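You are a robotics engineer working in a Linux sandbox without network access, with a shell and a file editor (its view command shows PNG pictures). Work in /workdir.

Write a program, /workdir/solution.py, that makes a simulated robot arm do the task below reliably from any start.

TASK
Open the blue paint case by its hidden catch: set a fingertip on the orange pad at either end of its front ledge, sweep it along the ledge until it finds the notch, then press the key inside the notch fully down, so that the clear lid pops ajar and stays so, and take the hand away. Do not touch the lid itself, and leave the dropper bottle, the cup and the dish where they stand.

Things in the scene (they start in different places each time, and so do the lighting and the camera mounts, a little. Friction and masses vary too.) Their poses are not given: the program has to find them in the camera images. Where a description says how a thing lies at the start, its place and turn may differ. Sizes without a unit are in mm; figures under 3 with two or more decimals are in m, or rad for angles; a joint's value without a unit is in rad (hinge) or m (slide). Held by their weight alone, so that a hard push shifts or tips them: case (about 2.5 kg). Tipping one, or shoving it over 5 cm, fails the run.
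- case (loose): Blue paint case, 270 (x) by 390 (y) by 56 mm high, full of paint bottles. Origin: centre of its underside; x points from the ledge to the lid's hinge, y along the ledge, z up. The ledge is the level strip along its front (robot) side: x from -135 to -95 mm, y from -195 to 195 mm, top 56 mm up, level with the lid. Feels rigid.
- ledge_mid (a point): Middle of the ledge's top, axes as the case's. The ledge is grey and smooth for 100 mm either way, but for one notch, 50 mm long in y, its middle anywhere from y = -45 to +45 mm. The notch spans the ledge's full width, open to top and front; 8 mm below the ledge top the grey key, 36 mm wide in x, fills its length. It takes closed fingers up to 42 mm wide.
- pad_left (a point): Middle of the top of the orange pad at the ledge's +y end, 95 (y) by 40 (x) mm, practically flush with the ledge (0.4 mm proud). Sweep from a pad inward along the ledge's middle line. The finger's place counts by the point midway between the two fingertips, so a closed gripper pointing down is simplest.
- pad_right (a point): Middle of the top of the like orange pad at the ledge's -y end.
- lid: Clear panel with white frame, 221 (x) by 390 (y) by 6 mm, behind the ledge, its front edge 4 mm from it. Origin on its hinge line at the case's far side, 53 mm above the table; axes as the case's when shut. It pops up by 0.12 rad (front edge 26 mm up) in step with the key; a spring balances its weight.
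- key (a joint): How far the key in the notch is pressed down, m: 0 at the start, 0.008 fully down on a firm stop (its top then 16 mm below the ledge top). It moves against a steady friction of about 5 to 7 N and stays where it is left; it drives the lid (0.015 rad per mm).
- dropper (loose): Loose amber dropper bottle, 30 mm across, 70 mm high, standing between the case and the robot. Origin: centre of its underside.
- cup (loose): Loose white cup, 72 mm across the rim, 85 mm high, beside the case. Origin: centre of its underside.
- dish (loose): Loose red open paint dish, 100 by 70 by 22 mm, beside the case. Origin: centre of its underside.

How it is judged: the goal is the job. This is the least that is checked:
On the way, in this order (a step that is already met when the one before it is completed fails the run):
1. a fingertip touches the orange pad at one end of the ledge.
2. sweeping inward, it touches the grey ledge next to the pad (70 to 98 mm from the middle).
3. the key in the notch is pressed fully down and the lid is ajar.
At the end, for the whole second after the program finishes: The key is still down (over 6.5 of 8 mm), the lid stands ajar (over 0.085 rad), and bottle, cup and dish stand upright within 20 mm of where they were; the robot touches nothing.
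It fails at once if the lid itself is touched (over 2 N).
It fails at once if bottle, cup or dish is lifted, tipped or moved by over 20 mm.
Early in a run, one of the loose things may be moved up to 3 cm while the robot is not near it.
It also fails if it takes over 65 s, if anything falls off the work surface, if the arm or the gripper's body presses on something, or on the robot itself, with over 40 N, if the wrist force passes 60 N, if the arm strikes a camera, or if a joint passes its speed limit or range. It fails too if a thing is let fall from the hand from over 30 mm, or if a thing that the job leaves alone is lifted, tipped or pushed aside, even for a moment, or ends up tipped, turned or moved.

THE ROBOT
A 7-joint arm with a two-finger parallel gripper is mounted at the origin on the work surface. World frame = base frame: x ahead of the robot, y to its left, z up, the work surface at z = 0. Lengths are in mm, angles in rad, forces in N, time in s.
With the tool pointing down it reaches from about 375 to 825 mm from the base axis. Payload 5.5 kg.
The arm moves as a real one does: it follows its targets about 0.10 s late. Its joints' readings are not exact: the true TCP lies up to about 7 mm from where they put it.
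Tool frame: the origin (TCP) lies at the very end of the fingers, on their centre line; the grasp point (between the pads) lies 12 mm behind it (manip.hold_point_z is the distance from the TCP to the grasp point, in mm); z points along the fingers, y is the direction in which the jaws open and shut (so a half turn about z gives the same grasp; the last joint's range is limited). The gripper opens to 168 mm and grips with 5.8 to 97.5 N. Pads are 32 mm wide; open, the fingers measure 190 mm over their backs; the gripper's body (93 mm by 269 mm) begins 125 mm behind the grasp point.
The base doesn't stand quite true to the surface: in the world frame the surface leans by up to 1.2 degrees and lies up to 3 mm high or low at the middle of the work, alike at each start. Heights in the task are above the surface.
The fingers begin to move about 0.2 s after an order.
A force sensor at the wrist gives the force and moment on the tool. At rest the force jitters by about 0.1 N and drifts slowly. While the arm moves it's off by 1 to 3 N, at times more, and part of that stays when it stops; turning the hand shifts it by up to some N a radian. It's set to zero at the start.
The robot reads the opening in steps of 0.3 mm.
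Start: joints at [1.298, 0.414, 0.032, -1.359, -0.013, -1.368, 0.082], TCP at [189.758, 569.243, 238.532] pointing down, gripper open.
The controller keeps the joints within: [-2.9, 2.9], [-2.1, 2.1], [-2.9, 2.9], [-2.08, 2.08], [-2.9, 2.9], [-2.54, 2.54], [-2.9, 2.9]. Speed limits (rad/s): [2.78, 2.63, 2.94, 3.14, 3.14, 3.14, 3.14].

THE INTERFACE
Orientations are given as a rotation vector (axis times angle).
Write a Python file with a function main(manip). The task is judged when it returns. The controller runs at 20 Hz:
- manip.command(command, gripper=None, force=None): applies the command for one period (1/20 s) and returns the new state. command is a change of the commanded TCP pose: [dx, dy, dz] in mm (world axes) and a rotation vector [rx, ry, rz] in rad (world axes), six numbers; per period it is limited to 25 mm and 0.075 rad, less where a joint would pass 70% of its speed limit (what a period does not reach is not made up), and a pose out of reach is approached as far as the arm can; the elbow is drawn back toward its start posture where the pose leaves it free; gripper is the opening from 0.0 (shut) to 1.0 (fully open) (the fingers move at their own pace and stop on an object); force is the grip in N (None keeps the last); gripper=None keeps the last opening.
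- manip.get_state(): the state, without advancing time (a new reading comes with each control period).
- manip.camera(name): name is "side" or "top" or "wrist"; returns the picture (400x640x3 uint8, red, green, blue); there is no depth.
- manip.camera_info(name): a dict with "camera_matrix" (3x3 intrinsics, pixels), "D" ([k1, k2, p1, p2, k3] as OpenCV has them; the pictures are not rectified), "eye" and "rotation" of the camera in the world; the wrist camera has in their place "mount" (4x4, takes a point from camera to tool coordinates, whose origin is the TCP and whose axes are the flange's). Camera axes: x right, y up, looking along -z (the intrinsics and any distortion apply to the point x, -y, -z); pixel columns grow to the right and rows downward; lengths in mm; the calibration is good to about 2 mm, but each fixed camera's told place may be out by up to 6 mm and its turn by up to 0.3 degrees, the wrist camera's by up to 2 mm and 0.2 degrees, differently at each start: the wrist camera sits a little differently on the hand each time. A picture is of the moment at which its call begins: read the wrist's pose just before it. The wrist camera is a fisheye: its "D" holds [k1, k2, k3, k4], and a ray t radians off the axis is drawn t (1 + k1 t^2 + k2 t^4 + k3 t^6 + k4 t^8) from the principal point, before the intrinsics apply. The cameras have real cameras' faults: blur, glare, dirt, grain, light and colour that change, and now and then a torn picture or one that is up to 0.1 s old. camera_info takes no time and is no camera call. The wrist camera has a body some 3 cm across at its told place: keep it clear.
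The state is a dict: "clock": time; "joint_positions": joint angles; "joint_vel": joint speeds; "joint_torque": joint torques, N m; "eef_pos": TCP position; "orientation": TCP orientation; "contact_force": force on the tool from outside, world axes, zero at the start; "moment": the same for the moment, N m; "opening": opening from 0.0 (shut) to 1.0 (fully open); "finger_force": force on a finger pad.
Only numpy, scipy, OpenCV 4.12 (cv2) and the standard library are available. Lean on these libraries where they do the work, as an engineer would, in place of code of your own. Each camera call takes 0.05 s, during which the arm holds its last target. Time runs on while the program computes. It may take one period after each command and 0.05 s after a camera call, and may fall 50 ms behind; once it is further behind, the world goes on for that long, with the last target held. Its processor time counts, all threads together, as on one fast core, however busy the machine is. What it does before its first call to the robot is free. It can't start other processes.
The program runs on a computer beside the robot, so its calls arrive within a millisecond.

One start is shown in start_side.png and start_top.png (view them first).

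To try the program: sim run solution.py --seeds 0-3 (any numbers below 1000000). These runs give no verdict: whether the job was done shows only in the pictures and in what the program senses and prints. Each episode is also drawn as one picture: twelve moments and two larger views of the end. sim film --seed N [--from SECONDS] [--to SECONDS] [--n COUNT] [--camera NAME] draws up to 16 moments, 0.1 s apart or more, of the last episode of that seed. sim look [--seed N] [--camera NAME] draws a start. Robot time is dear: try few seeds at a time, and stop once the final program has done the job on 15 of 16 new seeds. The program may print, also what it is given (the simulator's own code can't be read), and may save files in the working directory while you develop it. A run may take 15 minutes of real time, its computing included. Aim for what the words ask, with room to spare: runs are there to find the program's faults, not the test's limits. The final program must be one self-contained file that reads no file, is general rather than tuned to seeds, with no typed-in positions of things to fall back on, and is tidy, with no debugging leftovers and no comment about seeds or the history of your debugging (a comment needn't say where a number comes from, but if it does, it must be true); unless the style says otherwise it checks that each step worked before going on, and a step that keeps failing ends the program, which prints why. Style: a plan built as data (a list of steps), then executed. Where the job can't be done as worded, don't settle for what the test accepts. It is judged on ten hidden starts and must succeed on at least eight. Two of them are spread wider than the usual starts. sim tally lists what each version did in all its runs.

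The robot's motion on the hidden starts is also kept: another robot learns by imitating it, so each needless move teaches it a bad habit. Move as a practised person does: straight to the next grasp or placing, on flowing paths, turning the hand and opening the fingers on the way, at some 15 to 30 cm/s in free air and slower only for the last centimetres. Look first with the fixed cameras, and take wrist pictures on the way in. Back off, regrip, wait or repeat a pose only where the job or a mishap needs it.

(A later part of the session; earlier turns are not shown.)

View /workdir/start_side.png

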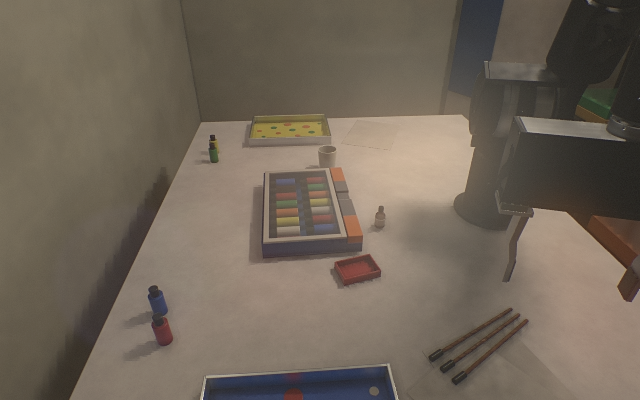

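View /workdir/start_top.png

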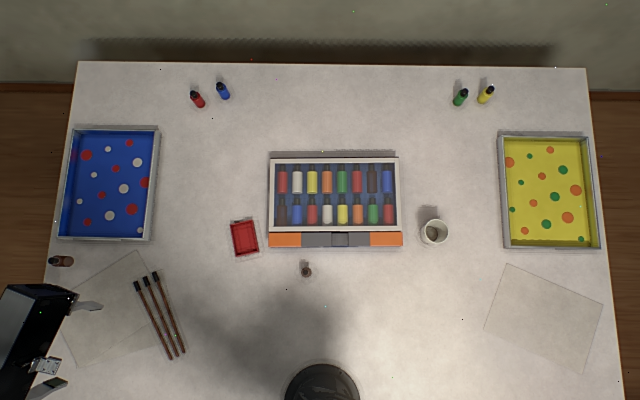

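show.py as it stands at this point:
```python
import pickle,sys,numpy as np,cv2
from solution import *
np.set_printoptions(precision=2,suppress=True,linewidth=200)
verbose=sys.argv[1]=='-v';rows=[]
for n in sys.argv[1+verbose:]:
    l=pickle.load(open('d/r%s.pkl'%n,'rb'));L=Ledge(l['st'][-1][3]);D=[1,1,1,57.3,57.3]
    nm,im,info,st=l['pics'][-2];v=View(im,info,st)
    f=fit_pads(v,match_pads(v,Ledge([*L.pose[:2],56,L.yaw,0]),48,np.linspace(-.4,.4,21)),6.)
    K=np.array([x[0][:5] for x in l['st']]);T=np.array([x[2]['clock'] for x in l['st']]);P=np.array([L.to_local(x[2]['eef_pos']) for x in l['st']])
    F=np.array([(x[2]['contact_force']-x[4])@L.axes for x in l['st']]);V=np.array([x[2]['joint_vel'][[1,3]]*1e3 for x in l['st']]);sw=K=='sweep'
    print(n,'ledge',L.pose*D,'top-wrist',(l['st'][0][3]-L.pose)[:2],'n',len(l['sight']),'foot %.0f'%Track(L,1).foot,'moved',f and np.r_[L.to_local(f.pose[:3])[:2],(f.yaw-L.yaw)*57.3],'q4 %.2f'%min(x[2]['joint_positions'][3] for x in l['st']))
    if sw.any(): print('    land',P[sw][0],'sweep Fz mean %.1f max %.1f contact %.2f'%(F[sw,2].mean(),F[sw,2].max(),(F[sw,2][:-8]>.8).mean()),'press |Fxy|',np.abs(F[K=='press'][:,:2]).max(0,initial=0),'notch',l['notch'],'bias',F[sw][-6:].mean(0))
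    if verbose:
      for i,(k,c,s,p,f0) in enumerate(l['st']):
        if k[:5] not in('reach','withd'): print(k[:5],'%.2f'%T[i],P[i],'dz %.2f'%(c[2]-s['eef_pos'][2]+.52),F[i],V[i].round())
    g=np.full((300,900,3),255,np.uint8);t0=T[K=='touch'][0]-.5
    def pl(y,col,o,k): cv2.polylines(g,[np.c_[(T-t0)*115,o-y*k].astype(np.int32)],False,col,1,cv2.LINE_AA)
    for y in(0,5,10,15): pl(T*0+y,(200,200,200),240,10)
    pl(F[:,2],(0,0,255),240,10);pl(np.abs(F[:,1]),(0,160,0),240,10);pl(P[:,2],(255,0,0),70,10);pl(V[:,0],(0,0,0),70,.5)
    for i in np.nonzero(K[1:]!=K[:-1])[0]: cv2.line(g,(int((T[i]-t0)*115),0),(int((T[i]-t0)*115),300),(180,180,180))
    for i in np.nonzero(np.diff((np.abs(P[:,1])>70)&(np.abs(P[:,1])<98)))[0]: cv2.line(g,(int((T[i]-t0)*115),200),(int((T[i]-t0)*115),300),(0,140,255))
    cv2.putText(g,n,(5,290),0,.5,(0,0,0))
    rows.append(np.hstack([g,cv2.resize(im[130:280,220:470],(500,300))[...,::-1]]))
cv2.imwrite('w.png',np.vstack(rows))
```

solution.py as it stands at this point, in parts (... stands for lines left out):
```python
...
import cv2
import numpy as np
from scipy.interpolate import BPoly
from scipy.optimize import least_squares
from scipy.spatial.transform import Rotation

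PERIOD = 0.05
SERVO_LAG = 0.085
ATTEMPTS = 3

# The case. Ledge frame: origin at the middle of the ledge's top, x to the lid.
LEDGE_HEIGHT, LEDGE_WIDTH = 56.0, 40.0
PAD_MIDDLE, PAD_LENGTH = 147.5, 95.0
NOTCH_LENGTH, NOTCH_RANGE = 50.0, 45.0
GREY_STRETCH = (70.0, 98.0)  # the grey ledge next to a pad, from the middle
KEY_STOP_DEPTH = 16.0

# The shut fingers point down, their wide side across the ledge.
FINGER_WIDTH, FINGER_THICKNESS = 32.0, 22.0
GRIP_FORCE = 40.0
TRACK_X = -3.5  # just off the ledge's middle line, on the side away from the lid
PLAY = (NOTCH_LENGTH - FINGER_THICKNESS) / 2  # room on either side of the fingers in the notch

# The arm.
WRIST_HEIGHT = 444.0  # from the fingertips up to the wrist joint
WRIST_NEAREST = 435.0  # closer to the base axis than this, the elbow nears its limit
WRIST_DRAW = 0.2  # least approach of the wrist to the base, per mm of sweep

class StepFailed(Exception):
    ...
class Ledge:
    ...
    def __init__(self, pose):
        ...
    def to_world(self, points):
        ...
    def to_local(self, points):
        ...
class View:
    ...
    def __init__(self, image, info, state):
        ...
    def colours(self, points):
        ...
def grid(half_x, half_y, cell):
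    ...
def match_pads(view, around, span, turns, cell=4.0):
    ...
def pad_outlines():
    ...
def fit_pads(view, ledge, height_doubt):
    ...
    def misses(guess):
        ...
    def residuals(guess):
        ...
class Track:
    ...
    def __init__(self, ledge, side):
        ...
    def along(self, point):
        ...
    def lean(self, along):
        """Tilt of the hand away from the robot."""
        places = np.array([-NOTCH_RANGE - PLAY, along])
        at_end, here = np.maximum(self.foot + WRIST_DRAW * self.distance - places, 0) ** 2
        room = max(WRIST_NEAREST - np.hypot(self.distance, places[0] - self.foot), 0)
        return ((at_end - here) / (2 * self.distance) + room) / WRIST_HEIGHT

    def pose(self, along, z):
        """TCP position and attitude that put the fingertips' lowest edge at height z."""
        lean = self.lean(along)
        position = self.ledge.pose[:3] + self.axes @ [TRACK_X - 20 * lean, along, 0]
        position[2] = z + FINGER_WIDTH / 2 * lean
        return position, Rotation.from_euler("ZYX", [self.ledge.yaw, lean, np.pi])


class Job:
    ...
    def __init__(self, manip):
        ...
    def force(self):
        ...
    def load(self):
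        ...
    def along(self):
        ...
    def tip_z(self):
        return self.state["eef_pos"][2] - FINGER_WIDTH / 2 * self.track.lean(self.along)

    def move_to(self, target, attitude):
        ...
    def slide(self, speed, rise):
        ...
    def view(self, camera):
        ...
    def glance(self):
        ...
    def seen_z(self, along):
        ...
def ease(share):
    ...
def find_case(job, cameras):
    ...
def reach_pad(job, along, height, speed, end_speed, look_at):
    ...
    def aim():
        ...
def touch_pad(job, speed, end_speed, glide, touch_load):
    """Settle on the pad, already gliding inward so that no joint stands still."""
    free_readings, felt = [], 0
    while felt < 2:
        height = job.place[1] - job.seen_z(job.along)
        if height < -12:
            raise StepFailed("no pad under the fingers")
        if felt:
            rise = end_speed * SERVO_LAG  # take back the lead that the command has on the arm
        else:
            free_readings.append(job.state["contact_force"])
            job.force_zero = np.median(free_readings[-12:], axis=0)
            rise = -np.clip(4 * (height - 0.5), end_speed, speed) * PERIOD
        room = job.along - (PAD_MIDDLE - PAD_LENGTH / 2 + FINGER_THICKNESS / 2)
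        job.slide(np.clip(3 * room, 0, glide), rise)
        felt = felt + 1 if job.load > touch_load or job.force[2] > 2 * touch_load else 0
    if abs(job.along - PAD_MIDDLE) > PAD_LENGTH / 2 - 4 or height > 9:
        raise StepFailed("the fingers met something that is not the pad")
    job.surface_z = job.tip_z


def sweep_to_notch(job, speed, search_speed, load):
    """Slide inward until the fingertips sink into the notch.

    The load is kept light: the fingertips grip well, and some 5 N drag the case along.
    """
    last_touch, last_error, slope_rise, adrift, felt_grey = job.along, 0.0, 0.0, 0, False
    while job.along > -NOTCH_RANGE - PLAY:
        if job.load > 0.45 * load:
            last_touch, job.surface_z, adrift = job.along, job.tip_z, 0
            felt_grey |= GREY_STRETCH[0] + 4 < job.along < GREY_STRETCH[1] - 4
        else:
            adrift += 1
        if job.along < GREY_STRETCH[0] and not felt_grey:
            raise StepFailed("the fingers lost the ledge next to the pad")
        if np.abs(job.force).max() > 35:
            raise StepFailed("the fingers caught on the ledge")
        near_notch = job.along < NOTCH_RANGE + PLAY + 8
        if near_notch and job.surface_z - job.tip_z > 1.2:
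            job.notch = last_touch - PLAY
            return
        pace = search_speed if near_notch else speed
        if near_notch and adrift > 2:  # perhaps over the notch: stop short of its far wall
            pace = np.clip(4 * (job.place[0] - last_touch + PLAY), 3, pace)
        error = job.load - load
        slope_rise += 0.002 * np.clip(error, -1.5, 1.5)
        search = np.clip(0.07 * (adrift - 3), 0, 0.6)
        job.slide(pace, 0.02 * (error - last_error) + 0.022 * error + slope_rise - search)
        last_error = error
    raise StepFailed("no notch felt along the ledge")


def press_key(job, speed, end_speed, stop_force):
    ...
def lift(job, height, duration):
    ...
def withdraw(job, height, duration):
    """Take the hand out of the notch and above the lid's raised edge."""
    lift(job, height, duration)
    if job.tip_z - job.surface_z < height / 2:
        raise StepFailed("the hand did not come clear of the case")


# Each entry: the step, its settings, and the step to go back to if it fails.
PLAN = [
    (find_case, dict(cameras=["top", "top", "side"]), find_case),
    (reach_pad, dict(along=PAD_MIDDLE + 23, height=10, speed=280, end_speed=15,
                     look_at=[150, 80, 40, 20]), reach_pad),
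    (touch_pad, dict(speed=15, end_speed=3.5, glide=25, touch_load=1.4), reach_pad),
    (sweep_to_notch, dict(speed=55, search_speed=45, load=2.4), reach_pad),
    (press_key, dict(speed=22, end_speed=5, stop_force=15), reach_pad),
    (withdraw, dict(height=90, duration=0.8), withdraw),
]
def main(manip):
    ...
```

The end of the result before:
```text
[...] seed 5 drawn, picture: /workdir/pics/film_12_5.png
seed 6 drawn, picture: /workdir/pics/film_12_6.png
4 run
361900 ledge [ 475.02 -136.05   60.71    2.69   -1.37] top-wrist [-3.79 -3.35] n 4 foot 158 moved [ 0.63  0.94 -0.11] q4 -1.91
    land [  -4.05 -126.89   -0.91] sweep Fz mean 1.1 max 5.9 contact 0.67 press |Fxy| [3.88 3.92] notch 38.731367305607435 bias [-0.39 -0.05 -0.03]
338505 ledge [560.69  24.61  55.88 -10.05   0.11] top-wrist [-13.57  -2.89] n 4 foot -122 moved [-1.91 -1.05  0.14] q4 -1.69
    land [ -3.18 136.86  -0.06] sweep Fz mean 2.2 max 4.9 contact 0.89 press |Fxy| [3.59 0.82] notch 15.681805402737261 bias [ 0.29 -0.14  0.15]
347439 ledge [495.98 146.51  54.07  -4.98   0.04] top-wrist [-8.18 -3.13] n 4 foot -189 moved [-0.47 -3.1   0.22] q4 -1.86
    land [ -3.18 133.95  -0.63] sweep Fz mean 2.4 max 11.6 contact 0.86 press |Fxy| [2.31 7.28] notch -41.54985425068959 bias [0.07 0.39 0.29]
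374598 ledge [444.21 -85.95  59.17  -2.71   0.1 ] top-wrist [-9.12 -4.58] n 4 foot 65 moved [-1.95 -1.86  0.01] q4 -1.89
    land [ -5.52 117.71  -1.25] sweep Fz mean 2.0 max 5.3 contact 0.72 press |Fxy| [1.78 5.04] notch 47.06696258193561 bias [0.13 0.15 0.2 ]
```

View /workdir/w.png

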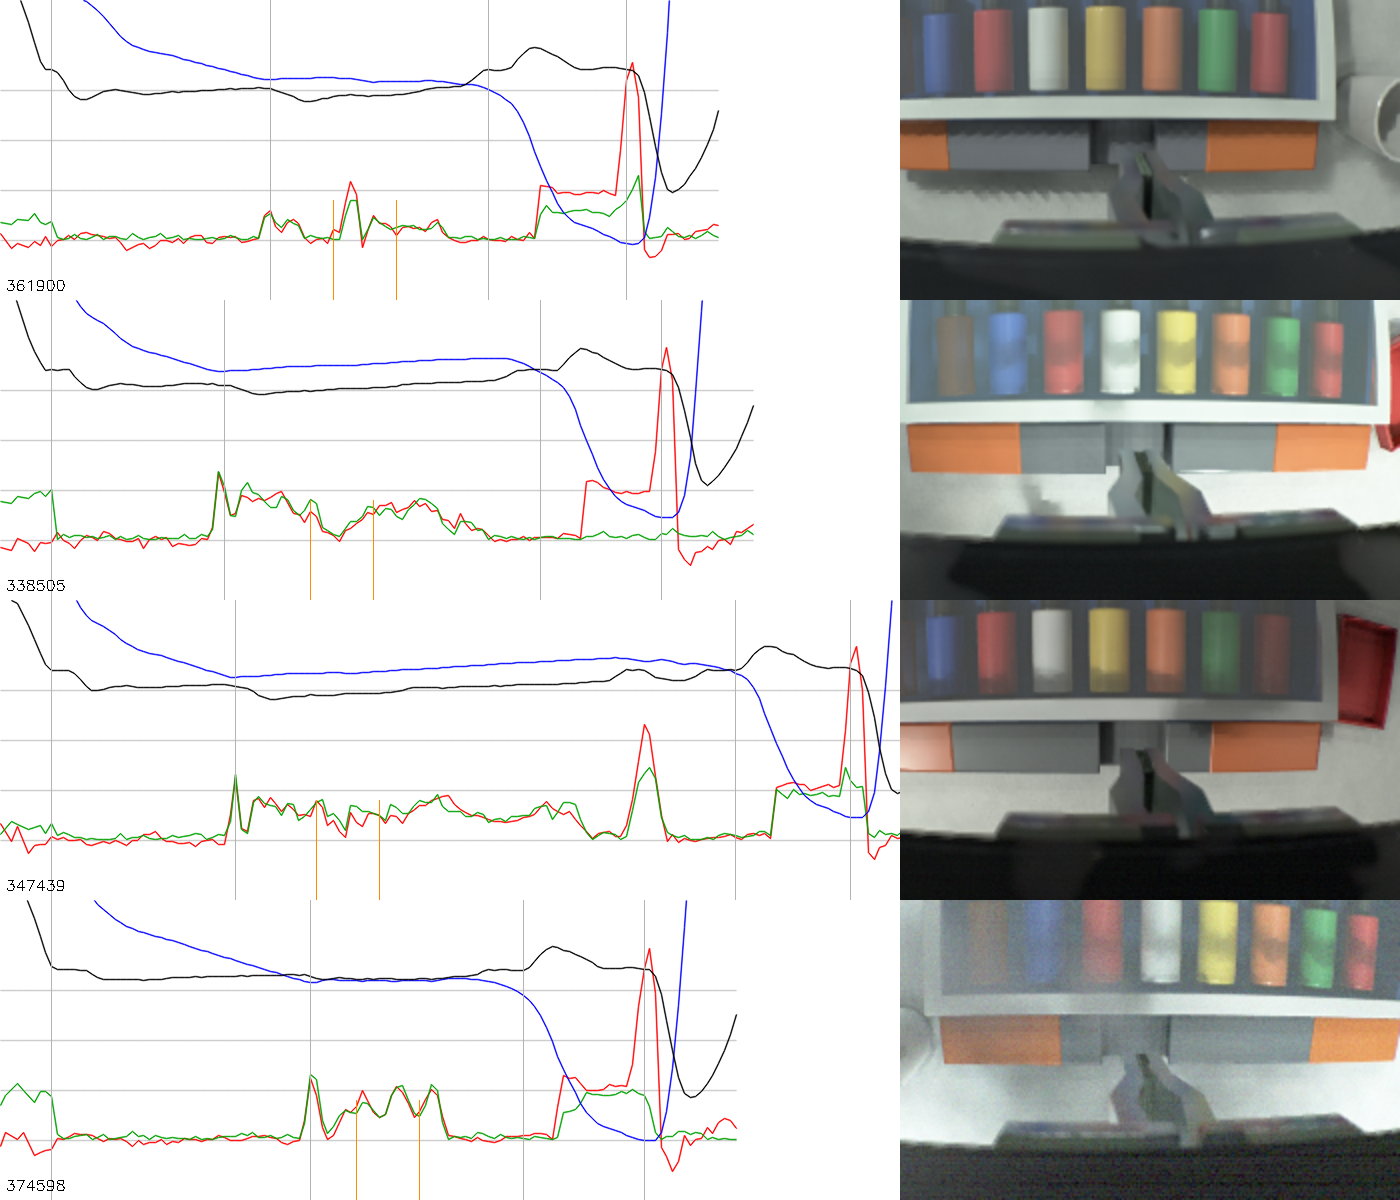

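```bash
cd /workdir; python3 - <<'E'
s=open('solution.py').read()
def r(a,b):
    global s
    assert s.count(a)==1,a
    s=s.replace(a,b)
r('''PAD_MIDDLE, PAD_LENGTH = 147.5, 95.0
''','''PAD_MIDDLE, PAD_LENGTH, PAD_PROUD = 147.5, 95.0, 0.4
PAD_INNER_END = PAD_MIDDLE - PAD_LENGTH / 2
''')
r('''GREY_STRETCH = (70.0, 98.0)  # the grey ledge next to a pad, from the middle
''','''GREY_CHECKPOINT = 70.0  # the grey ledge must have been touched by this far from the middle
''')
r('''PLAY = (NOTCH''','''HEEL = 0.04  # tilt onto the trailing edge, which drops cleanly off the notch's rim
PLAY = (NOTCH''')
r('''    def pose(self, along, z):''','''    def sag(self, along):
        """How far the tilted fingertips' lowest corner hangs below the TCP."""
        return (FINGER_WIDTH * self.lean(along) + FINGER_THICKNESS * HEEL) / 2

    def pose(self, along, z):''')
r("lowest edge at height z","lowest corner at height z")
r('''        position = self.ledge.pose[:3] + self.axes @ [TRACK_X - 20 * lean, along, 0]
        position[2] = z + FINGER_WIDTH / 2 * lean
        return position, Rotation.from_euler("ZYX", [self.ledge.yaw, lean, np.pi])''','''        across = TRACK_X - 20 * lean  # leaning fingers need more room from the risen lid
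        position = self.ledge.pose[:3] + self.axes @ [across, along, 0]
        position[2] = z + self.sag(along)
        angles = [self.ledge.yaw, lean, np.pi - self.side * HEEL]
        return position, Rotation.from_euler("ZYX", angles)''')
r("- FINGER_WIDTH / 2 * self.track.lean(self.along)","- self.track.sag(self.along)")
r("4 * (height - 0.5)","4 * height")
r("room = job.along - (PAD_MIDDLE - PAD_LENGTH / 2 + FINGER_THICKNESS / 2)","room = job.along - PAD_INNER_END - FINGER_THICKNESS / 2")
r('''    last_touch, last_error, slope_rise, adrift, felt_grey = job.along, 0.0, 0.0, 0, False
''','''    off_pad = PAD_INNER_END - FINGER_THICKNESS / 2  # here the trailing edge leaves the pad
    last_touch, last_error, felt_grey = job.along, job.load - load, False
    adrift = 0  # periods since the ledge was last felt
    slope_rise = 0.0  # the ledge's rise per period, learnt on the way
    pad_step = PAD_PROUD  # what is left of the step down from the pad
''')
r("felt_grey |= GREY_STRETCH[0] + 4 < job.along < GREY_STRETCH[1] - 4","felt_grey |= GREY_CHECKPOINT + 3 < job.along < off_pad - 3")
r("job.along < GREY_STRETCH[0] and","job.along < GREY_CHECKPOINT and")
r('''        search = np.clip(0.07 * (adrift - 3), 0, 0.6)
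        job.slide(pace, 0.02 * (error - last_error) + 0.022 * error + slope_rise - search)
''','''        hold = 0.02 * (error - last_error) + 0.022 * error + slope_rise
        search = np.clip(0.07 * (adrift - 3), 0, 0.6)
        step_down = min(pad_step, PAD_PROUD / 3) if job.place[0] < off_pad else 0.0
        pad_step -= step_down
        job.slide(pace, hold - search - step_down)
''')
r("speed=55, search_speed=45","speed=50, search_speed=45")
r("end_speed=3.5, glide=25","end_speed=3.5, glide=22")
open('solution.py','w').write(s)
E
cat solution.py wrap.py > dev.py; sim run dev.py --seeds 5-8 | tee o.txt; python3 show.py $(awk '/ log /{print $2}' o.txt)
```

View /workdir/w.png

```text
seed 5: ran (11.9 s)
  peaks (forces smoothed over 0.04 s; joint_speed as a share of its limit): {'wrist_N': 17.61, 'joint_speed': 0.22}
  printed:
    key on its stop: 15 N at 16.1 mm below the ledge's top
    the case is open
    log 347439
seed 6: ran (10.75 s)
  peaks (forces smoothed over 0.04 s; joint_speed as a share of its limit): {'wrist_N': 18.8, 'joint_speed': 0.22}
  printed:
    key on its stop: 18 N at 16.1 mm below the ledge's top
    the case is open
    log 374598
seed 7: ran (10.95 s)
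  peaks (forces smoothed over 0.04 s; joint_speed as a share of its limit): {'wrist_N': 21.12, 'joint_speed': 0.21}
  printed:
    key on its stop: 18 N at 16.0 mm below the ledge's top
    the case is open
    log 334303
seed 8: ran (10.45 s)
  peaks (forces smoothed over 0.04 s; joint_speed as a share of its limit): {'wrist_N': 19.33, 'joint_speed': 0.17}
  printed:
    key on its stop: 18 N at 16.2 mm below the ledge's top
    the case is open
    log 369425
seed 5 drawn, picture: /workdir/pics/film_16_5.png
seed 6 drawn, picture: /workdir/pics/film_16_6.png
seed 7 drawn, picture: /workdir/pics/film_16_7.png
seed 8 drawn, picture: /workdir/pics/film_16_8.png
4 run
347439 ledge [496.02 147.01  54.67  -4.97   0.17] top-wrist [-8.22 -3.64] n 4 foot -189 moved [-1.   -2.15  0.02] q4 -1.85
    land [ -3.1  131.86  -1.47] sweep Fz mean 2.3 max 6.7 contact 0.82 press |Fxy| [2.44 5.43] notch -39.759049433519706 bias [0.34 0.3  0.17]
374598 ledge [444.3  -85.34  59.71  -2.72   0.15] top-wrist [-9.21 -5.18] n 4 foot 64 moved [-1.87 -3.75  0.3 ] q4 -1.90
    land [ -5.54 118.8   -1.97] sweep Fz mean 2.4 max 6.8 contact 0.79 press |Fxy| [2.74 2.13] notch 41.54530736983261 bias [ 0.1  -0.13  0.38]
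334303 ledge [458.18  97.81  55.22  -6.25  -0.39] top-wrist [-8.14 -5.99] n 4 foot -147 moved [-1.5  -1.38 -0.06] q4 -1.94
    land [ -3.1  140.62  -0.36] sweep Fz mean 2.4 max 5.0 contact 0.86 press |Fxy| [1.83 5.9 ] notch -18.93378089636471 bias [0.14 0.23 0.16]
369425 ledge [437.1   23.33  55.96   7.73  -0.7 ] top-wrist [-5.   -7.27] n 4 foot 36 moved [  2.47 -21.28   2.36] q4 -1.94
    land [ -5.63 150.55   1.13] sweep Fz mean 3.3 max 16.9 contact 0.66 press |Fxy| [1.49 6.15] notch 14.465082939484269 bias [0.1  0.25 0.06]
```

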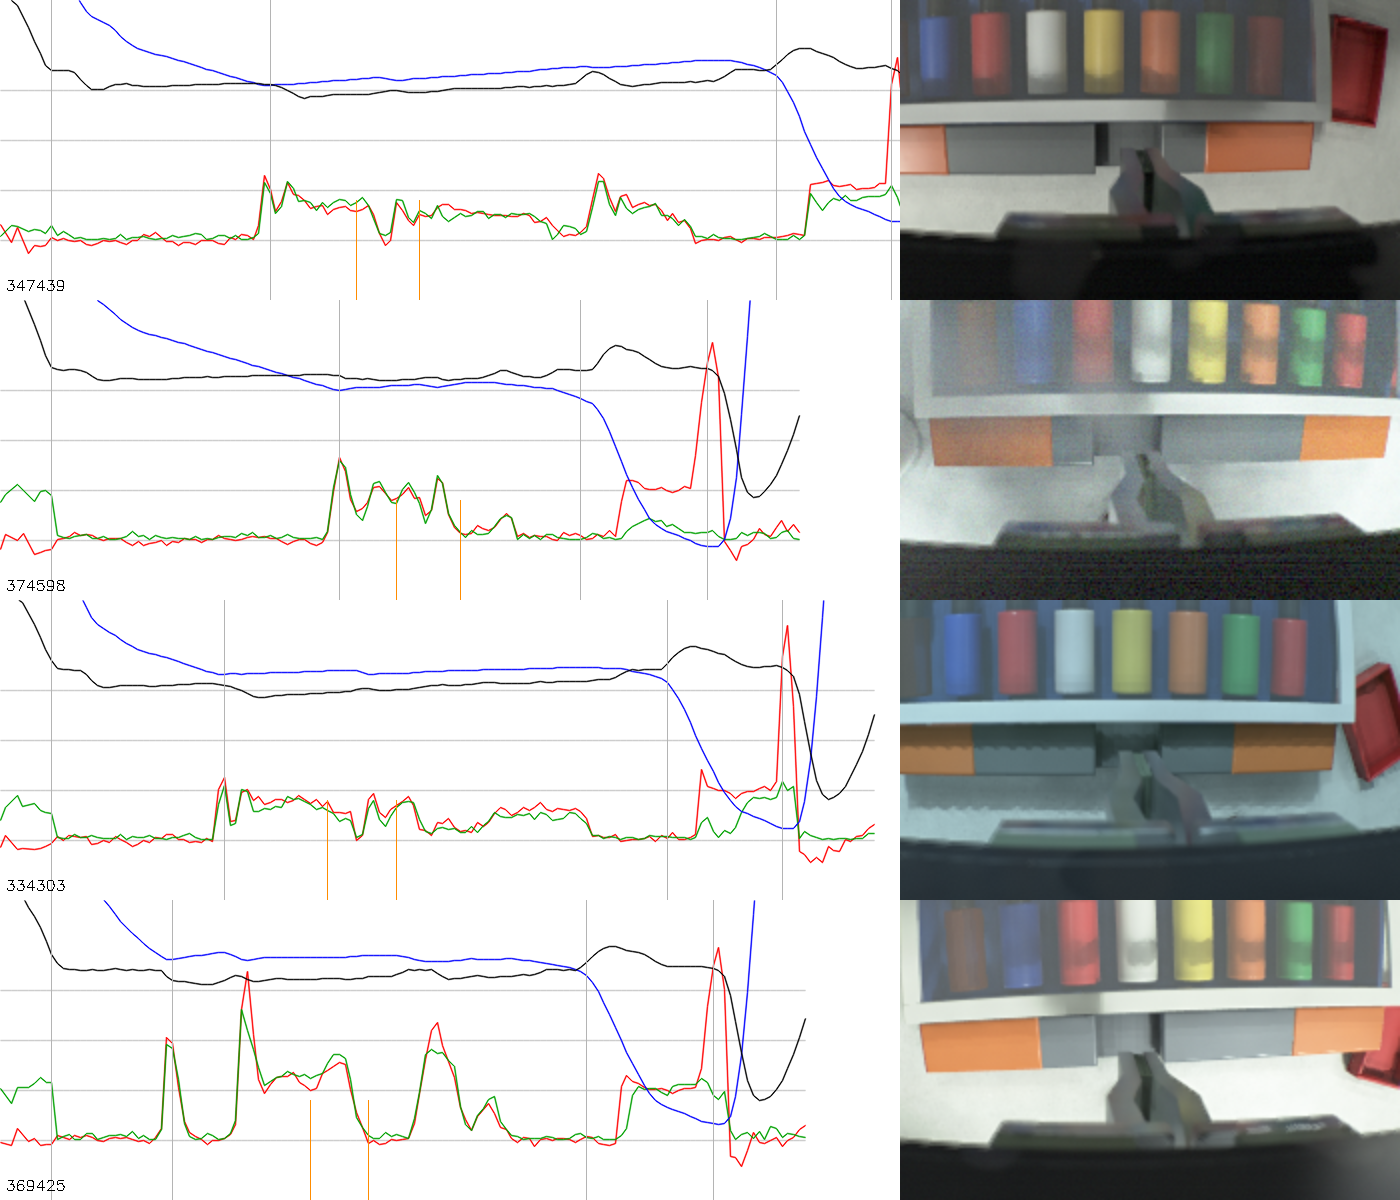

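```bash
cd /workdir; sed -i "s/F\[i\],V\[i\].round())/F[i],V[i].round(),s['joint_torque'][[1,3]].round(1))/" show.py; python3 show.py -v 369425 | grep -v press; python3 show.py -v 347439 | grep sweep | sed -n '15,75p'
```

```text
369425 ledge [437.1   23.33  55.96   7.73  -0.7 ] top-wrist [-5.   -7.27] n 4 foot 36 moved [  2.47 -21.28   2.36] q4 -1.94
touch 2.55 [ -5.34 171.18  13.93] dz -2.34 [-0.58 -0.04  0.48] [ 12. -40.] [-50.1  13.7]
touch 2.60 [ -5.24 171.41  12.85] dz -2.01 [-0.03  0.33  0.23] [  2. -39.] [-43.8  12.5]
touch 2.65 [ -5.17 171.34  11.93] dz -1.84 [-0.2   0.56  0.05] [  1. -39.] [-43.   12.2]
touch 2.70 [ -5.12 170.51  11.09] dz -1.76 [0.22 0.08 0.41] [  0. -41.] [-43.2  12.2]
touch 2.75 [ -5.05 169.18  10.28] dz -1.72 [-0.7   0.04  0.27] [ -0. -44.] [-42.6  12.4]
touch 2.80 [ -5.02 167.77   9.48] dz -1.68 [ 0.62 -0.66  0.44] [ -0. -43.] [-41.7  12.5]
touch 2.85 [ -4.99 166.41   8.68] dz -1.65 [-0.23 -0.67  0.23] [  0. -43.] [-40.4  12.6]
touch 2.90 [ -4.96 165.14   7.89] dz -1.63 [-0.44 -0.08 -0.07] [ -0. -41.] [-38.9  12.5]
touch 2.95 [ -4.93 163.94   7.13] dz -1.63 [ 0.36 -0.29 -0.14] [ -0. -39.] [-37.1  12.5]
touch 3.00 [ -4.91 162.79   6.36] dz -1.51 [-0.25 -0.4   0.2 ] [  2. -39.] [-37.1  12.5]
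touch 3.05 [ -4.94 161.64   5.59] dz -1.25 [-0.65 -0.49  0.22] [  4. -37.] [-39.6  12.5]
touch 3.10 [ -5.02 160.49   4.85] dz -0.94 [ 0.13 -0.51  0.16] [  1. -35.] [-41.7  12.6]
touch 3.15 [ -5.09 159.32   4.23] dz -0.65 [0.23 0.36 0.22] [ -1. -33.] [-44.5  12.6]
touch 3.20 [ -5.17 158.16   3.67] dz -0.35 [0.36 0.86 0.07] [  1. -30.] [-49.4  12.5]
touch 3.25 [ -5.27 156.99   3.15] dz -0.04 [ 0.24  0.14 -0.11] [ -0. -28.] [-55.6  12.4]
touch 3.30 [ -5.38 155.81   2.66] dz 0.25 [ 0.04  0.47 -0.08] [ -0. -26.] [-63.   12.3]
touch 3.35 [ -5.51 154.63   2.2 ] dz 0.53 [ 0.49  0.09 -0.32] [  1. -26.] [-71.2  12.2]
touch 3.40 [ -5.64 153.44   1.75] dz 0.79 [-0.07  0.01  0.28] [ -0. -26.] [-80.3  12.2]
touch 3.45 [ -5.77 152.27   1.3 ] dz 1.04 [-0.29  1.07  1.19] [ -1. -24.] [-89.9  12.1]
touch 3.50 [ -5.72 151.68   1.02] dz 1.15 [-2.54  9.55 10.29] [-12. -16.] [-90.4   9.3]
touch 3.55 [ -5.7  151.28   1.03] dz 1.43 [-2.16  9.17  9.63] [-20. -16.] [-85.4   8.4]
sweep 3.60 [ -5.63 150.55   1.13] dz 1.48 [-0.91  6.04  5.25] [-23. -23.] [-84.4   9.2]
sweep 3.65 [ -5.47 148.88   1.28] dz 1.31 [0.23 1.64 1.85] [-23. -29.] [-85.1  10.2]
sweep 3.70 [ -5.51 146.76   1.37] dz 1.10 [0.39 0.4  0.79] [-24. -35.] [-87.7  10.9]
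sweep 3.75 [ -5.61 144.45   1.42] dz 0.96 [0.49 0.03 0.37] [-28. -39.] [-88.1  11.6]
sweep 3.80 [ -5.65 141.97   1.48] dz 0.82 [0.53 0.17 0.06] [-29. -39.] [-87.2  12.1]
sweep 3.85 [ -5.58 139.37   1.57] dz 0.64 [ 0.8  -0.66 -0.43] [-30. -37.] [-85.9  12.3]
sweep 3.90 [ -5.46 136.79   1.67] dz 0.35 [ 0.65 -0.42 -0.08] [-28. -37.] [-84.2  12.2]
sweep 3.95 [ -5.3  134.26   1.73] dz 0.06 [ 0.85  0.05 -0.04] [-25. -34.] [-82.7  11.9]
sweep 4.00 [ -5.15 131.77   1.71] dz -0.22 [-0.11  0.19  0.18] [-21. -35.] [-81.9  11.8]
sweep 4.05 [ -5.06 129.31   1.57] dz -0.45 [-0.    0.63  0.5 ] [-15. -36.] [-81.7  11.7]
sweep 4.10 [ -5.   126.91   1.32] dz -0.63 [-0.26  2.    1.54] [-12. -35.] [-81.7  11.6]
sweep 4.15 [ -4.85 125.02   1.05] dz -0.40 [-2.92 13.04 13.02] [-13. -25.] [-81.3   9. ]
sweep 4.20 [ -4.78 123.28   0.99] dz 0.08 [-3.02 10.95 16.87] [-19. -20.] [-81.8   7.1]
sweep 4.25 [ -4.71 121.36   1.08] dz 0.23 [-1.77  9.07 10.53] [-24. -24.] [-81.8   7.5]
sweep 4.30 [ -4.74 119.02   1.19] dz 0.16 [-1.37  7.24  6.02] [-23. -31.] [-80.7   9.1]
sweep 4.35 [ -4.8  116.41   1.24] dz 0.09 [-0.8   5.48  4.67] [-21. -33.] [-80.2  10.2]
sweep 4.40 [ -4.75 113.96   1.23] dz 0.09 [-0.19  5.89  5.54] [-19. -30.] [-80.3  10. ]
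sweep 4.45 [ -4.7  111.7    1.22] dz 0.15 [0.25 6.27 6.23] [-17. -26.] [-80.9   9.3]
sweep 4.50 [ -4.65 109.45   1.22] dz 0.22 [0.02 6.35 6.32] [-18. -26.] [-81.2   8.9]
sweep 4.55 [ -4.6  107.16   1.23] dz 0.27 [-0.36  6.9   6.35] [-18. -26.] [-81.2   8.9]
sweep 4.60 [ -4.59 104.87   1.24] dz 0.33 [-0.24  6.54  6.79] [-19. -28.] [-81.2   9.1]
sweep 4.65 [ -4.59 102.58   1.25] dz 0.39 [0.04 6.32 5.79] [-20. -27.] [-81.1   9.2]
sweep 4.70 [ -4.61 100.31   1.27] dz 0.42 [0.15 6.53 5.42] [-19. -27.] [-80.9   9.3]
sweep 4.75 [-4.63 98.06  1.27] dz 0.47 [0.42 6.18 4.99] [-19. -27.] [-80.8   9.4]
sweep 4.80 [-4.63 95.86  1.27] dz 0.52 [0.29 6.44 5.19] [-19. -26.] [-80.6   9.3]
sweep 4.85 [-4.62 93.67  1.27] dz 0.46 [0.38 6.6  6.63] [-18. -27.] [-79.9   9.2]
sweep 4.90 [-4.58 91.47  1.26] dz 0.44 [0.21 7.61 6.94] [-17. -26.] [-79.3   8.9]
sweep 4.95 [-4.53 89.14  1.24] dz 0.43 [-0.54  8.55  7.38] [-16. -27.] [-79.2   8.7]
sweep 5.00 [-4.54 86.71  1.23] dz 0.57 [-1.14  8.53  7.78] [-16. -28.] [-79.9   8.8]
sweep 5.05 [-4.63 84.2   1.25] dz 0.67 [-1.52  8.13  7.57] [-19. -28.] [-80.5   9.2]
sweep 5.10 [-4.71 81.5   1.31] dz 0.72 [-1.09  6.02  5.09] [-18. -28.] [-80.8   9.9]
sweep 5.15 [-4.68 78.63  1.38] dz 0.67 [0.17 2.24 2.75] [-18. -29.] [-80.9  10.5]
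sweep 5.20 [-4.69 75.56  1.44] dz 0.54 [0.06 1.26 1.23] [-16. -30.] [-81.   10.9]
sweep 5.25 [-4.82 72.26  1.46] dz 0.45 [ 0.26  0.45 -0.39] [-13. -31.] [-81.8  11.7]
sweep 5.30 [-4.96 68.94  1.47] dz 0.35 [-0.32 -0.11 -0.09] [-13. -30.] [-82.5  12.1]
sweep 5.35 [-5.03 65.8   1.46] dz 0.29 [-0.68 -0.16 -0.43] [-13. -28.] [-82.8  12. ]
sweep 5.40 [-5.02 62.88  1.45] dz 0.21 [-0.43 -0.7  -0.37] [-13. -26.] [-82.5  12.2]
sweep 5.45 [-4.99 60.34  1.44] dz 0.07 [ 0.14 -0.37  0.08] [-12. -23.] [-81.   12.4]
sweep 5.50 [-4.97 58.34  1.41] dz -0.10 [ 0.09 -0.58 -0.1 ] [ -9. -18.] [-79.5  12.6]
sweep 5.55 [-4.92 57.01  1.34] dz -0.30 [ 0.08 -0.4   0.09] [ -4. -12.] [-78.3  12.6]
sweep 5.60 [-4.86 56.38  1.2 ] dz -0.48 [0.03 0.15 0.18] [ 0. -8.] [-77.   12.2]
sweep 5.65 [-4.78 56.16  1.08] dz -0.74 [-0.8   2.12  1.64] [-0. -7.] [-72.7  11.7]
sweep 5.70 [-4.76 56.09  0.97] dz -0.61 [-1.64  4.76  4.65] [ 0. -6.] [-71.   11.2]
sweep 5.75 [-4.74 56.    0.89] dz -0.41 [-2.15  8.53  8.03] [-0. -4.] [-74.1  10.4]
sweep 5.80 [-4.72 55.68  0.83] dz -0.14 [-1.89  9.03 10.94] [ 0. -4.] [-80.2   9.3]
sweep 5.85 [-4.67 55.07  0.82] dz 0.08 [-2.25  8.64 11.76] [-7. -7.] [-81.9   8.5]
sweep 5.90 [-4.61 54.1   0.86] dz 0.21 [-1.84  8.74  9.46] [-13. -14.] [-81.4   8.6]
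sweep 5.95 [-4.56 52.78  0.89] dz 0.30 [-1.26  7.96  7.82] [-18. -20.] [-80.3   9.3]
sweep 6.00 [-4.56 51.11  0.92] dz 0.37 [-0.92  7.33  6.23] [-18. -23.] [-79.3   9.8]
sweep 6.05 [-4.47 48.77  1.  ] dz 0.35 [-1.01  3.38  3.29] [-17. -24.] [-79.2  10.4]
sweep 6.10 [-4.39 45.94  1.09] dz 0.20 [-0.4   1.56  2.02] [-15. -24.] [-79.6  10.7]
sweep 6.15 [-4.46 43.07  1.12] dz 0.11 [0.47 0.9  0.94] [-13. -27.] [-80.2  11.1]
sweep 6.20 [-4.57 40.38  1.09] dz 0.07 [0.02 2.41 2.39] [-12. -25.] [-80.6  11.2]
sweep 6.25 [-4.62 37.93  1.04] dz 0.13 [-0.35  3.18  3.07] [-12. -24.] [-80.9  11. ]
sweep 6.30 [-4.6  35.65  1.03] dz 0.16 [-0.01  4.02  3.66] [-14. -22.] [-80.8  10.6]
sweep 6.35 [-4.55 33.43  1.04] dz 0.19 [0.66 4.32 2.68] [-14. -23.] [-80.6  10.5]
sweep 6.40 [-4.53 30.97  1.09] dz 0.15 [0.3  1.81 1.28] [-14. -24.] [-80.4  10.9]
sweep 6.45 [-4.56 28.45  1.12] dz 0.05 [0.23 1.08 1.08] [-13. -24.] [-80.1  11.2]
sweep 6.50 [-4.62 25.99  1.11] dz 0.01 [ 0.41 -0.45  0.19] [-12. -25.] [-80.2  11.6]
sweep 6.55 [-4.68 23.61  1.05] dz -0.04 [ 0.22 -0.32 -0.26] [-11. -24.] [-80.5  11.8]
sweep 6.60 [-4.67 21.32  0.98] dz -0.05 [ 0.13 -0.04  0.27] [-10. -24.] [-80.7  11.8]
sweep 6.65 [-4.65 19.11  0.9 ] dz -0.03 [-0.21 -0.13  0.19] [-10. -21.] [-80.6  12. ]
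sweep 6.70 [-4.64 17.08  0.84] dz -0.10 [ 0.28 -0.13 -0.63] [ -9. -18.] [-79.4  12.3]
sweep 6.75 [-4.63 15.47  0.78] dz -0.26 [ 0.13 -0.19  0.05] [ -5. -13.] [-77.8  12.5]
sweep 6.80 [-4.59 14.44  0.69] dz -0.43 [-0.17 -0.38  0.1 ] [  0. -10.] [-76.9  12.4]
sweep 6.85 [-4.47 14.01  0.58] dz -0.65 [-0.3  -0.22 -0.1 ] [ 0. -6.] [-72.6  12. ]
sweep 6.90 [-4.28 13.89  0.48] dz -0.95 [ 0.02 -0.07  0.13] [ 1. -5.] [-66.7  11.6]
sweep 6.95 [-4.07 13.87  0.37] dz -1.30 [ 0.14 -0.02  0.1 ] [-2. -8.] [-59.3  11.4]
sweep 7.00 [-3.86 13.84  0.23] dz -1.70 [0.21 0.19 0.01] [ 1. -9.] [-50.   11.4]
sweep 7.05 [-3.67 13.72  0.06] dz -2.14 [ 0.32  0.53 -0.21] [ -1. -11.] [-38.7  11.5]
sweep 7.10 [-3.46 13.5  -0.15] dz -2.59 [-0.01  0.66  0.  ] [  4. -12.] [-27.4  11.5]
sweep 7.15 [-3.34 13.18 -0.55] dz -2.84 [-0.06  0.2   0.31] [ 15. -13.] [-24.5  11.4]
sweep 5.00 [ -3.36 100.99  -0.96] dz 0.07 [-0.48  3.47  2.91] [-49. -82.] [-97.7  11.5]
sweep 5.05 [-3.39 98.46 -0.91] dz 0.07 [-0.22  3.72  2.82] [-48. -81.] [-97.5  11.7]
sweep 5.10 [-3.42 95.92 -0.87] dz 0.10 [0.22 4.22 3.09] [-48. -80.] [-97.2  11.8]
sweep 5.15 [-3.43 93.4  -0.82] dz 0.12 [0.77 3.45 3.42] [-48. -78.] [-97.2  11.9]
sweep 5.20 [-3.47 90.83 -0.77] dz 0.14 [0.31 2.15 2.55] [-48. -79.] [-97.2  12.2]
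sweep 5.25 [-3.56 88.15 -0.74] dz 0.01 [0.16 0.7  0.66] [-46. -83.] [-96.8  12.8]
sweep 5.30 [-3.69 85.37 -0.81] dz -0.09 [ 0.58 -0.44 -0.51] [-43. -82.] [-96.8  13.9]
sweep 5.35 [-3.71 82.8  -0.95] dz -0.12 [ 0.18  0.79 -0.07] [-41. -80.] [-97.   14.1]
sweep 5.40 [-3.52 80.59 -1.05] dz -0.01 [-0.39  4.06  3.72] [-41. -71.] [-97.1  12.7]
sweep 5.45 [-3.26 78.7  -1.02] dz 0.10 [0.14 3.94 2.95] [-44. -67.] [-96.7  10.8]
sweep 5.50 [-3.26 76.42 -0.93] dz 0.07 [0.24 2.27 1.91] [-45. -73.] [-96.6  11.1]
sweep 5.55 [-3.37 73.75 -0.88] dz 0.03 [0.83 1.73 1.49] [-45. -76.] [-96.   12.2]
sweep 5.60 [-3.42 71.27 -0.87] dz 0.03 [0.82 3.   2.57] [-44. -73.] [-94.9  12.1]
sweep 5.65 [-3.41 68.85 -0.82] dz 0.06 [-0.44  2.62  2.32] [-44. -71.] [-94.5  11.7]
sweep 5.70 [-3.44 66.34 -0.77] dz 0.04 [0.52 2.13 2.47] [-42. -71.] [-94.5  11.8]
sweep 5.75 [-3.46 63.88 -0.74] dz 0.05 [0.37 3.4  3.2 ] [-42. -70.] [-93.6  12.1]
sweep 5.80 [-3.47 61.51 -0.7 ] dz 0.09 [0.09 2.37 3.57] [-41. -67.] [-93.1  12.1]
sweep 5.85 [-3.49 59.17 -0.64] dz 0.09 [0.63 1.88 3.58] [-39. -64.] [-93.3  12.1]
sweep 5.90 [-3.53 56.9  -0.61] dz 0.10 [-0.11  2.23  3.04] [-38. -61.] [-93.5  12. ]
sweep 5.95 [-3.52 54.72 -0.57] dz 0.11 [-0.35  2.61  3.06] [-36. -60.] [-93.6  11.8]
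sweep 6.00 [-3.52 52.55 -0.54] dz 0.13 [0.32 2.34 2.9 ] [-36. -60.] [-93.6  11.6]
sweep 6.05 [-3.54 50.35 -0.5 ] dz 0.14 [0.67 2.42 2.61] [-37. -60.] [-93.4  11.6]
sweep 6.10 [-3.57 48.16 -0.46] dz 0.15 [-0.06  2.88  2.71] [-37. -61.] [-93.1  11.6]
sweep 6.15 [-3.59 45.96 -0.42] dz 0.18 [0.08 2.85 2.67] [-37. -59.] [-92.9  11.6]
sweep 6.20 [-3.63 43.76 -0.38] dz 0.19 [-0.29  2.15  2.59] [-36. -59.] [-92.7  11.7]
sweep 6.25 [-3.66 41.57 -0.34] dz 0.19 [0.15 2.51 2.4 ] [-36. -59.] [-92.5  11.7]
sweep 6.30 [-3.7  39.39 -0.31] dz 0.21 [-0.49  2.53  2.44] [-37. -58.] [-92.3  11.7]
sweep 6.35 [-3.72 37.24 -0.27] dz 0.22 [0.43 2.28 2.42] [-35. -57.] [-92.1  11.7]
sweep 6.40 [-3.74 35.09 -0.23] dz 0.23 [0.11 2.69 2.4 ] [-35. -56.] [-91.9  11.6]
sweep 6.45 [-3.77 32.95 -0.2 ] dz 0.25 [0.18 2.6  2.38] [-34. -55.] [-91.7  11.6]
sweep 6.50 [-3.79 30.83 -0.16] dz 0.26 [0.91 2.6  2.67] [-34. -55.] [-91.5  11.5]
sweep 6.55 [-3.82 28.68 -0.12] dz 0.28 [0.07 2.69 2.5 ] [-34. -53.] [-91.3  11.5]
sweep 6.60 [-3.81 26.26 -0.06] dz 0.27 [0.12 2.39 1.73] [-33. -55.] [-91.4  11.8]
sweep 6.65 [-3.8  23.61  0.01] dz 0.24 [0.92 1.81 1.82] [-33. -56.] [-91.6  12.3]
sweep 6.70 [-3.77 20.94  0.06] dz 0.21 [-0.03  1.65  2.26] [-32. -53.] [-91.7  12.7]
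sweep 6.75 [-3.71 18.42  0.12] dz 0.20 [0.33 0.05 1.42] [-32. -52.] [-91.8  12.7]
sweep 6.80 [-3.65 16.04  0.16] dz 0.14 [-0.16  0.6   0.91] [-32. -52.] [-91.5  12.7]
sweep 6.85 [-3.6  13.76  0.2 ] dz 0.10 [0.66 1.42 0.37] [-31. -52.] [-91.3  12.6]
sweep 6.90 [-3.55 11.57  0.23] dz 0.09 [0.06 1.3  0.59] [-30. -49.] [-89.9  13.1]
sweep 6.95 [-3.51  9.53  0.27] dz -0.03 [0.33 1.19 0.41] [-27. -42.] [-87.4  13.9]
sweep 7.00 [-3.48  7.86  0.31] dz -0.21 [0.37 0.56 0.75] [-19. -30.] [-85.   14.5]
sweep 7.05 [-3.38  6.77  0.31] dz -0.43 [-0.2   0.8   1.36] [ -9. -19.] [-84.   14.3]
sweep 7.10 [-3.22  6.25  0.26] dz -0.39 [-1.41  3.29  4.07] [-3. -7.] [-86.5  12.8]
sweep 7.15 [-3.1   5.98  0.22] dz -0.24 [-2.79  5.83  6.66] [-4. -8.] [-90.2  10.6]
sweep 7.20 [-2.96  5.62  0.23] dz -0.09 [-1.93  5.87  6.11] [ -9. -13.] [-92.7   9.4]
sweep 7.25 [-2.83  4.83  0.28] dz -0.04 [-0.15  3.56  4.24] [-17. -24.] [-93.4   9.3]
sweep 7.30 [-2.84  3.32  0.33] dz -0.06 [0.17 2.48 2.85] [-22. -38.] [-93.6   9.7]
sweep 7.35 [-2.94  1.53  0.34] dz -0.05 [0.16 4.28 4.36] [-28. -45.] [-92.1  10. ]
sweep 7.40 [-3.01 -0.47  0.37] dz 0.04 [0.65 3.11 4.53] [-32. -48.] [-90.2  10.1]
sweep 7.45 [-3.17 -2.66  0.42] dz 0.05 [0.28 2.66 3.28] [-33. -51.] [-88.8  10.7]
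sweep 7.50 [-3.34 -4.91  0.46] dz 0.05 [1.1  3.05 3.51] [-31. -49.] [-87.7  11.2]
sweep 7.55 [-3.44 -7.05  0.5 ] dz 0.08 [-0.45  3.22  3.73] [-30. -45.] [-87.3  11.2]
sweep 7.60 [-3.49 -9.11  0.53] dz 0.13 [0.2  3.3  3.44] [-29. -43.] [-87.4  11. ]
sweep 7.65 [ -3.52 -11.13   0.57] dz 0.16 [0.18 3.68 3.59] [-28. -43.] [-87.5  10.8]
sweep 7.70 [ -3.56 -13.41   0.62] dz 0.19 [0.28 2.48 2.95] [-26. -44.] [-87.9  11. ]
sweep 7.75 [ -3.58 -15.98   0.69] dz 0.17 [0.13 2.47 1.95] [-26. -44.] [-88.2  11.5]
sweep 7.80 [ -3.6  -18.62   0.75] dz 0.16 [0.07 2.16 2.7 ] [-25. -44.] [-88.4  12. ]
sweep 7.85 [ -3.58 -21.1    0.79] dz 0.17 [0.18 1.45 1.71] [-26. -41.] [-88.5  12. ]
sweep 7.90 [ -3.56 -23.46   0.84] dz 0.14 [0.71 2.08 1.92] [-25. -41.] [-88.4  12. ]
sweep 7.95 [ -3.54 -25.76   0.89] dz 0.14 [0.35 1.32 1.16] [-24. -40.] [-88.4  12.2]
sweep 8.00 [ -3.59 -28.08   0.92] dz 0.13 [ 0.6   0.33 -0.38] [-24. -42.] [-88.7  12.7]
```

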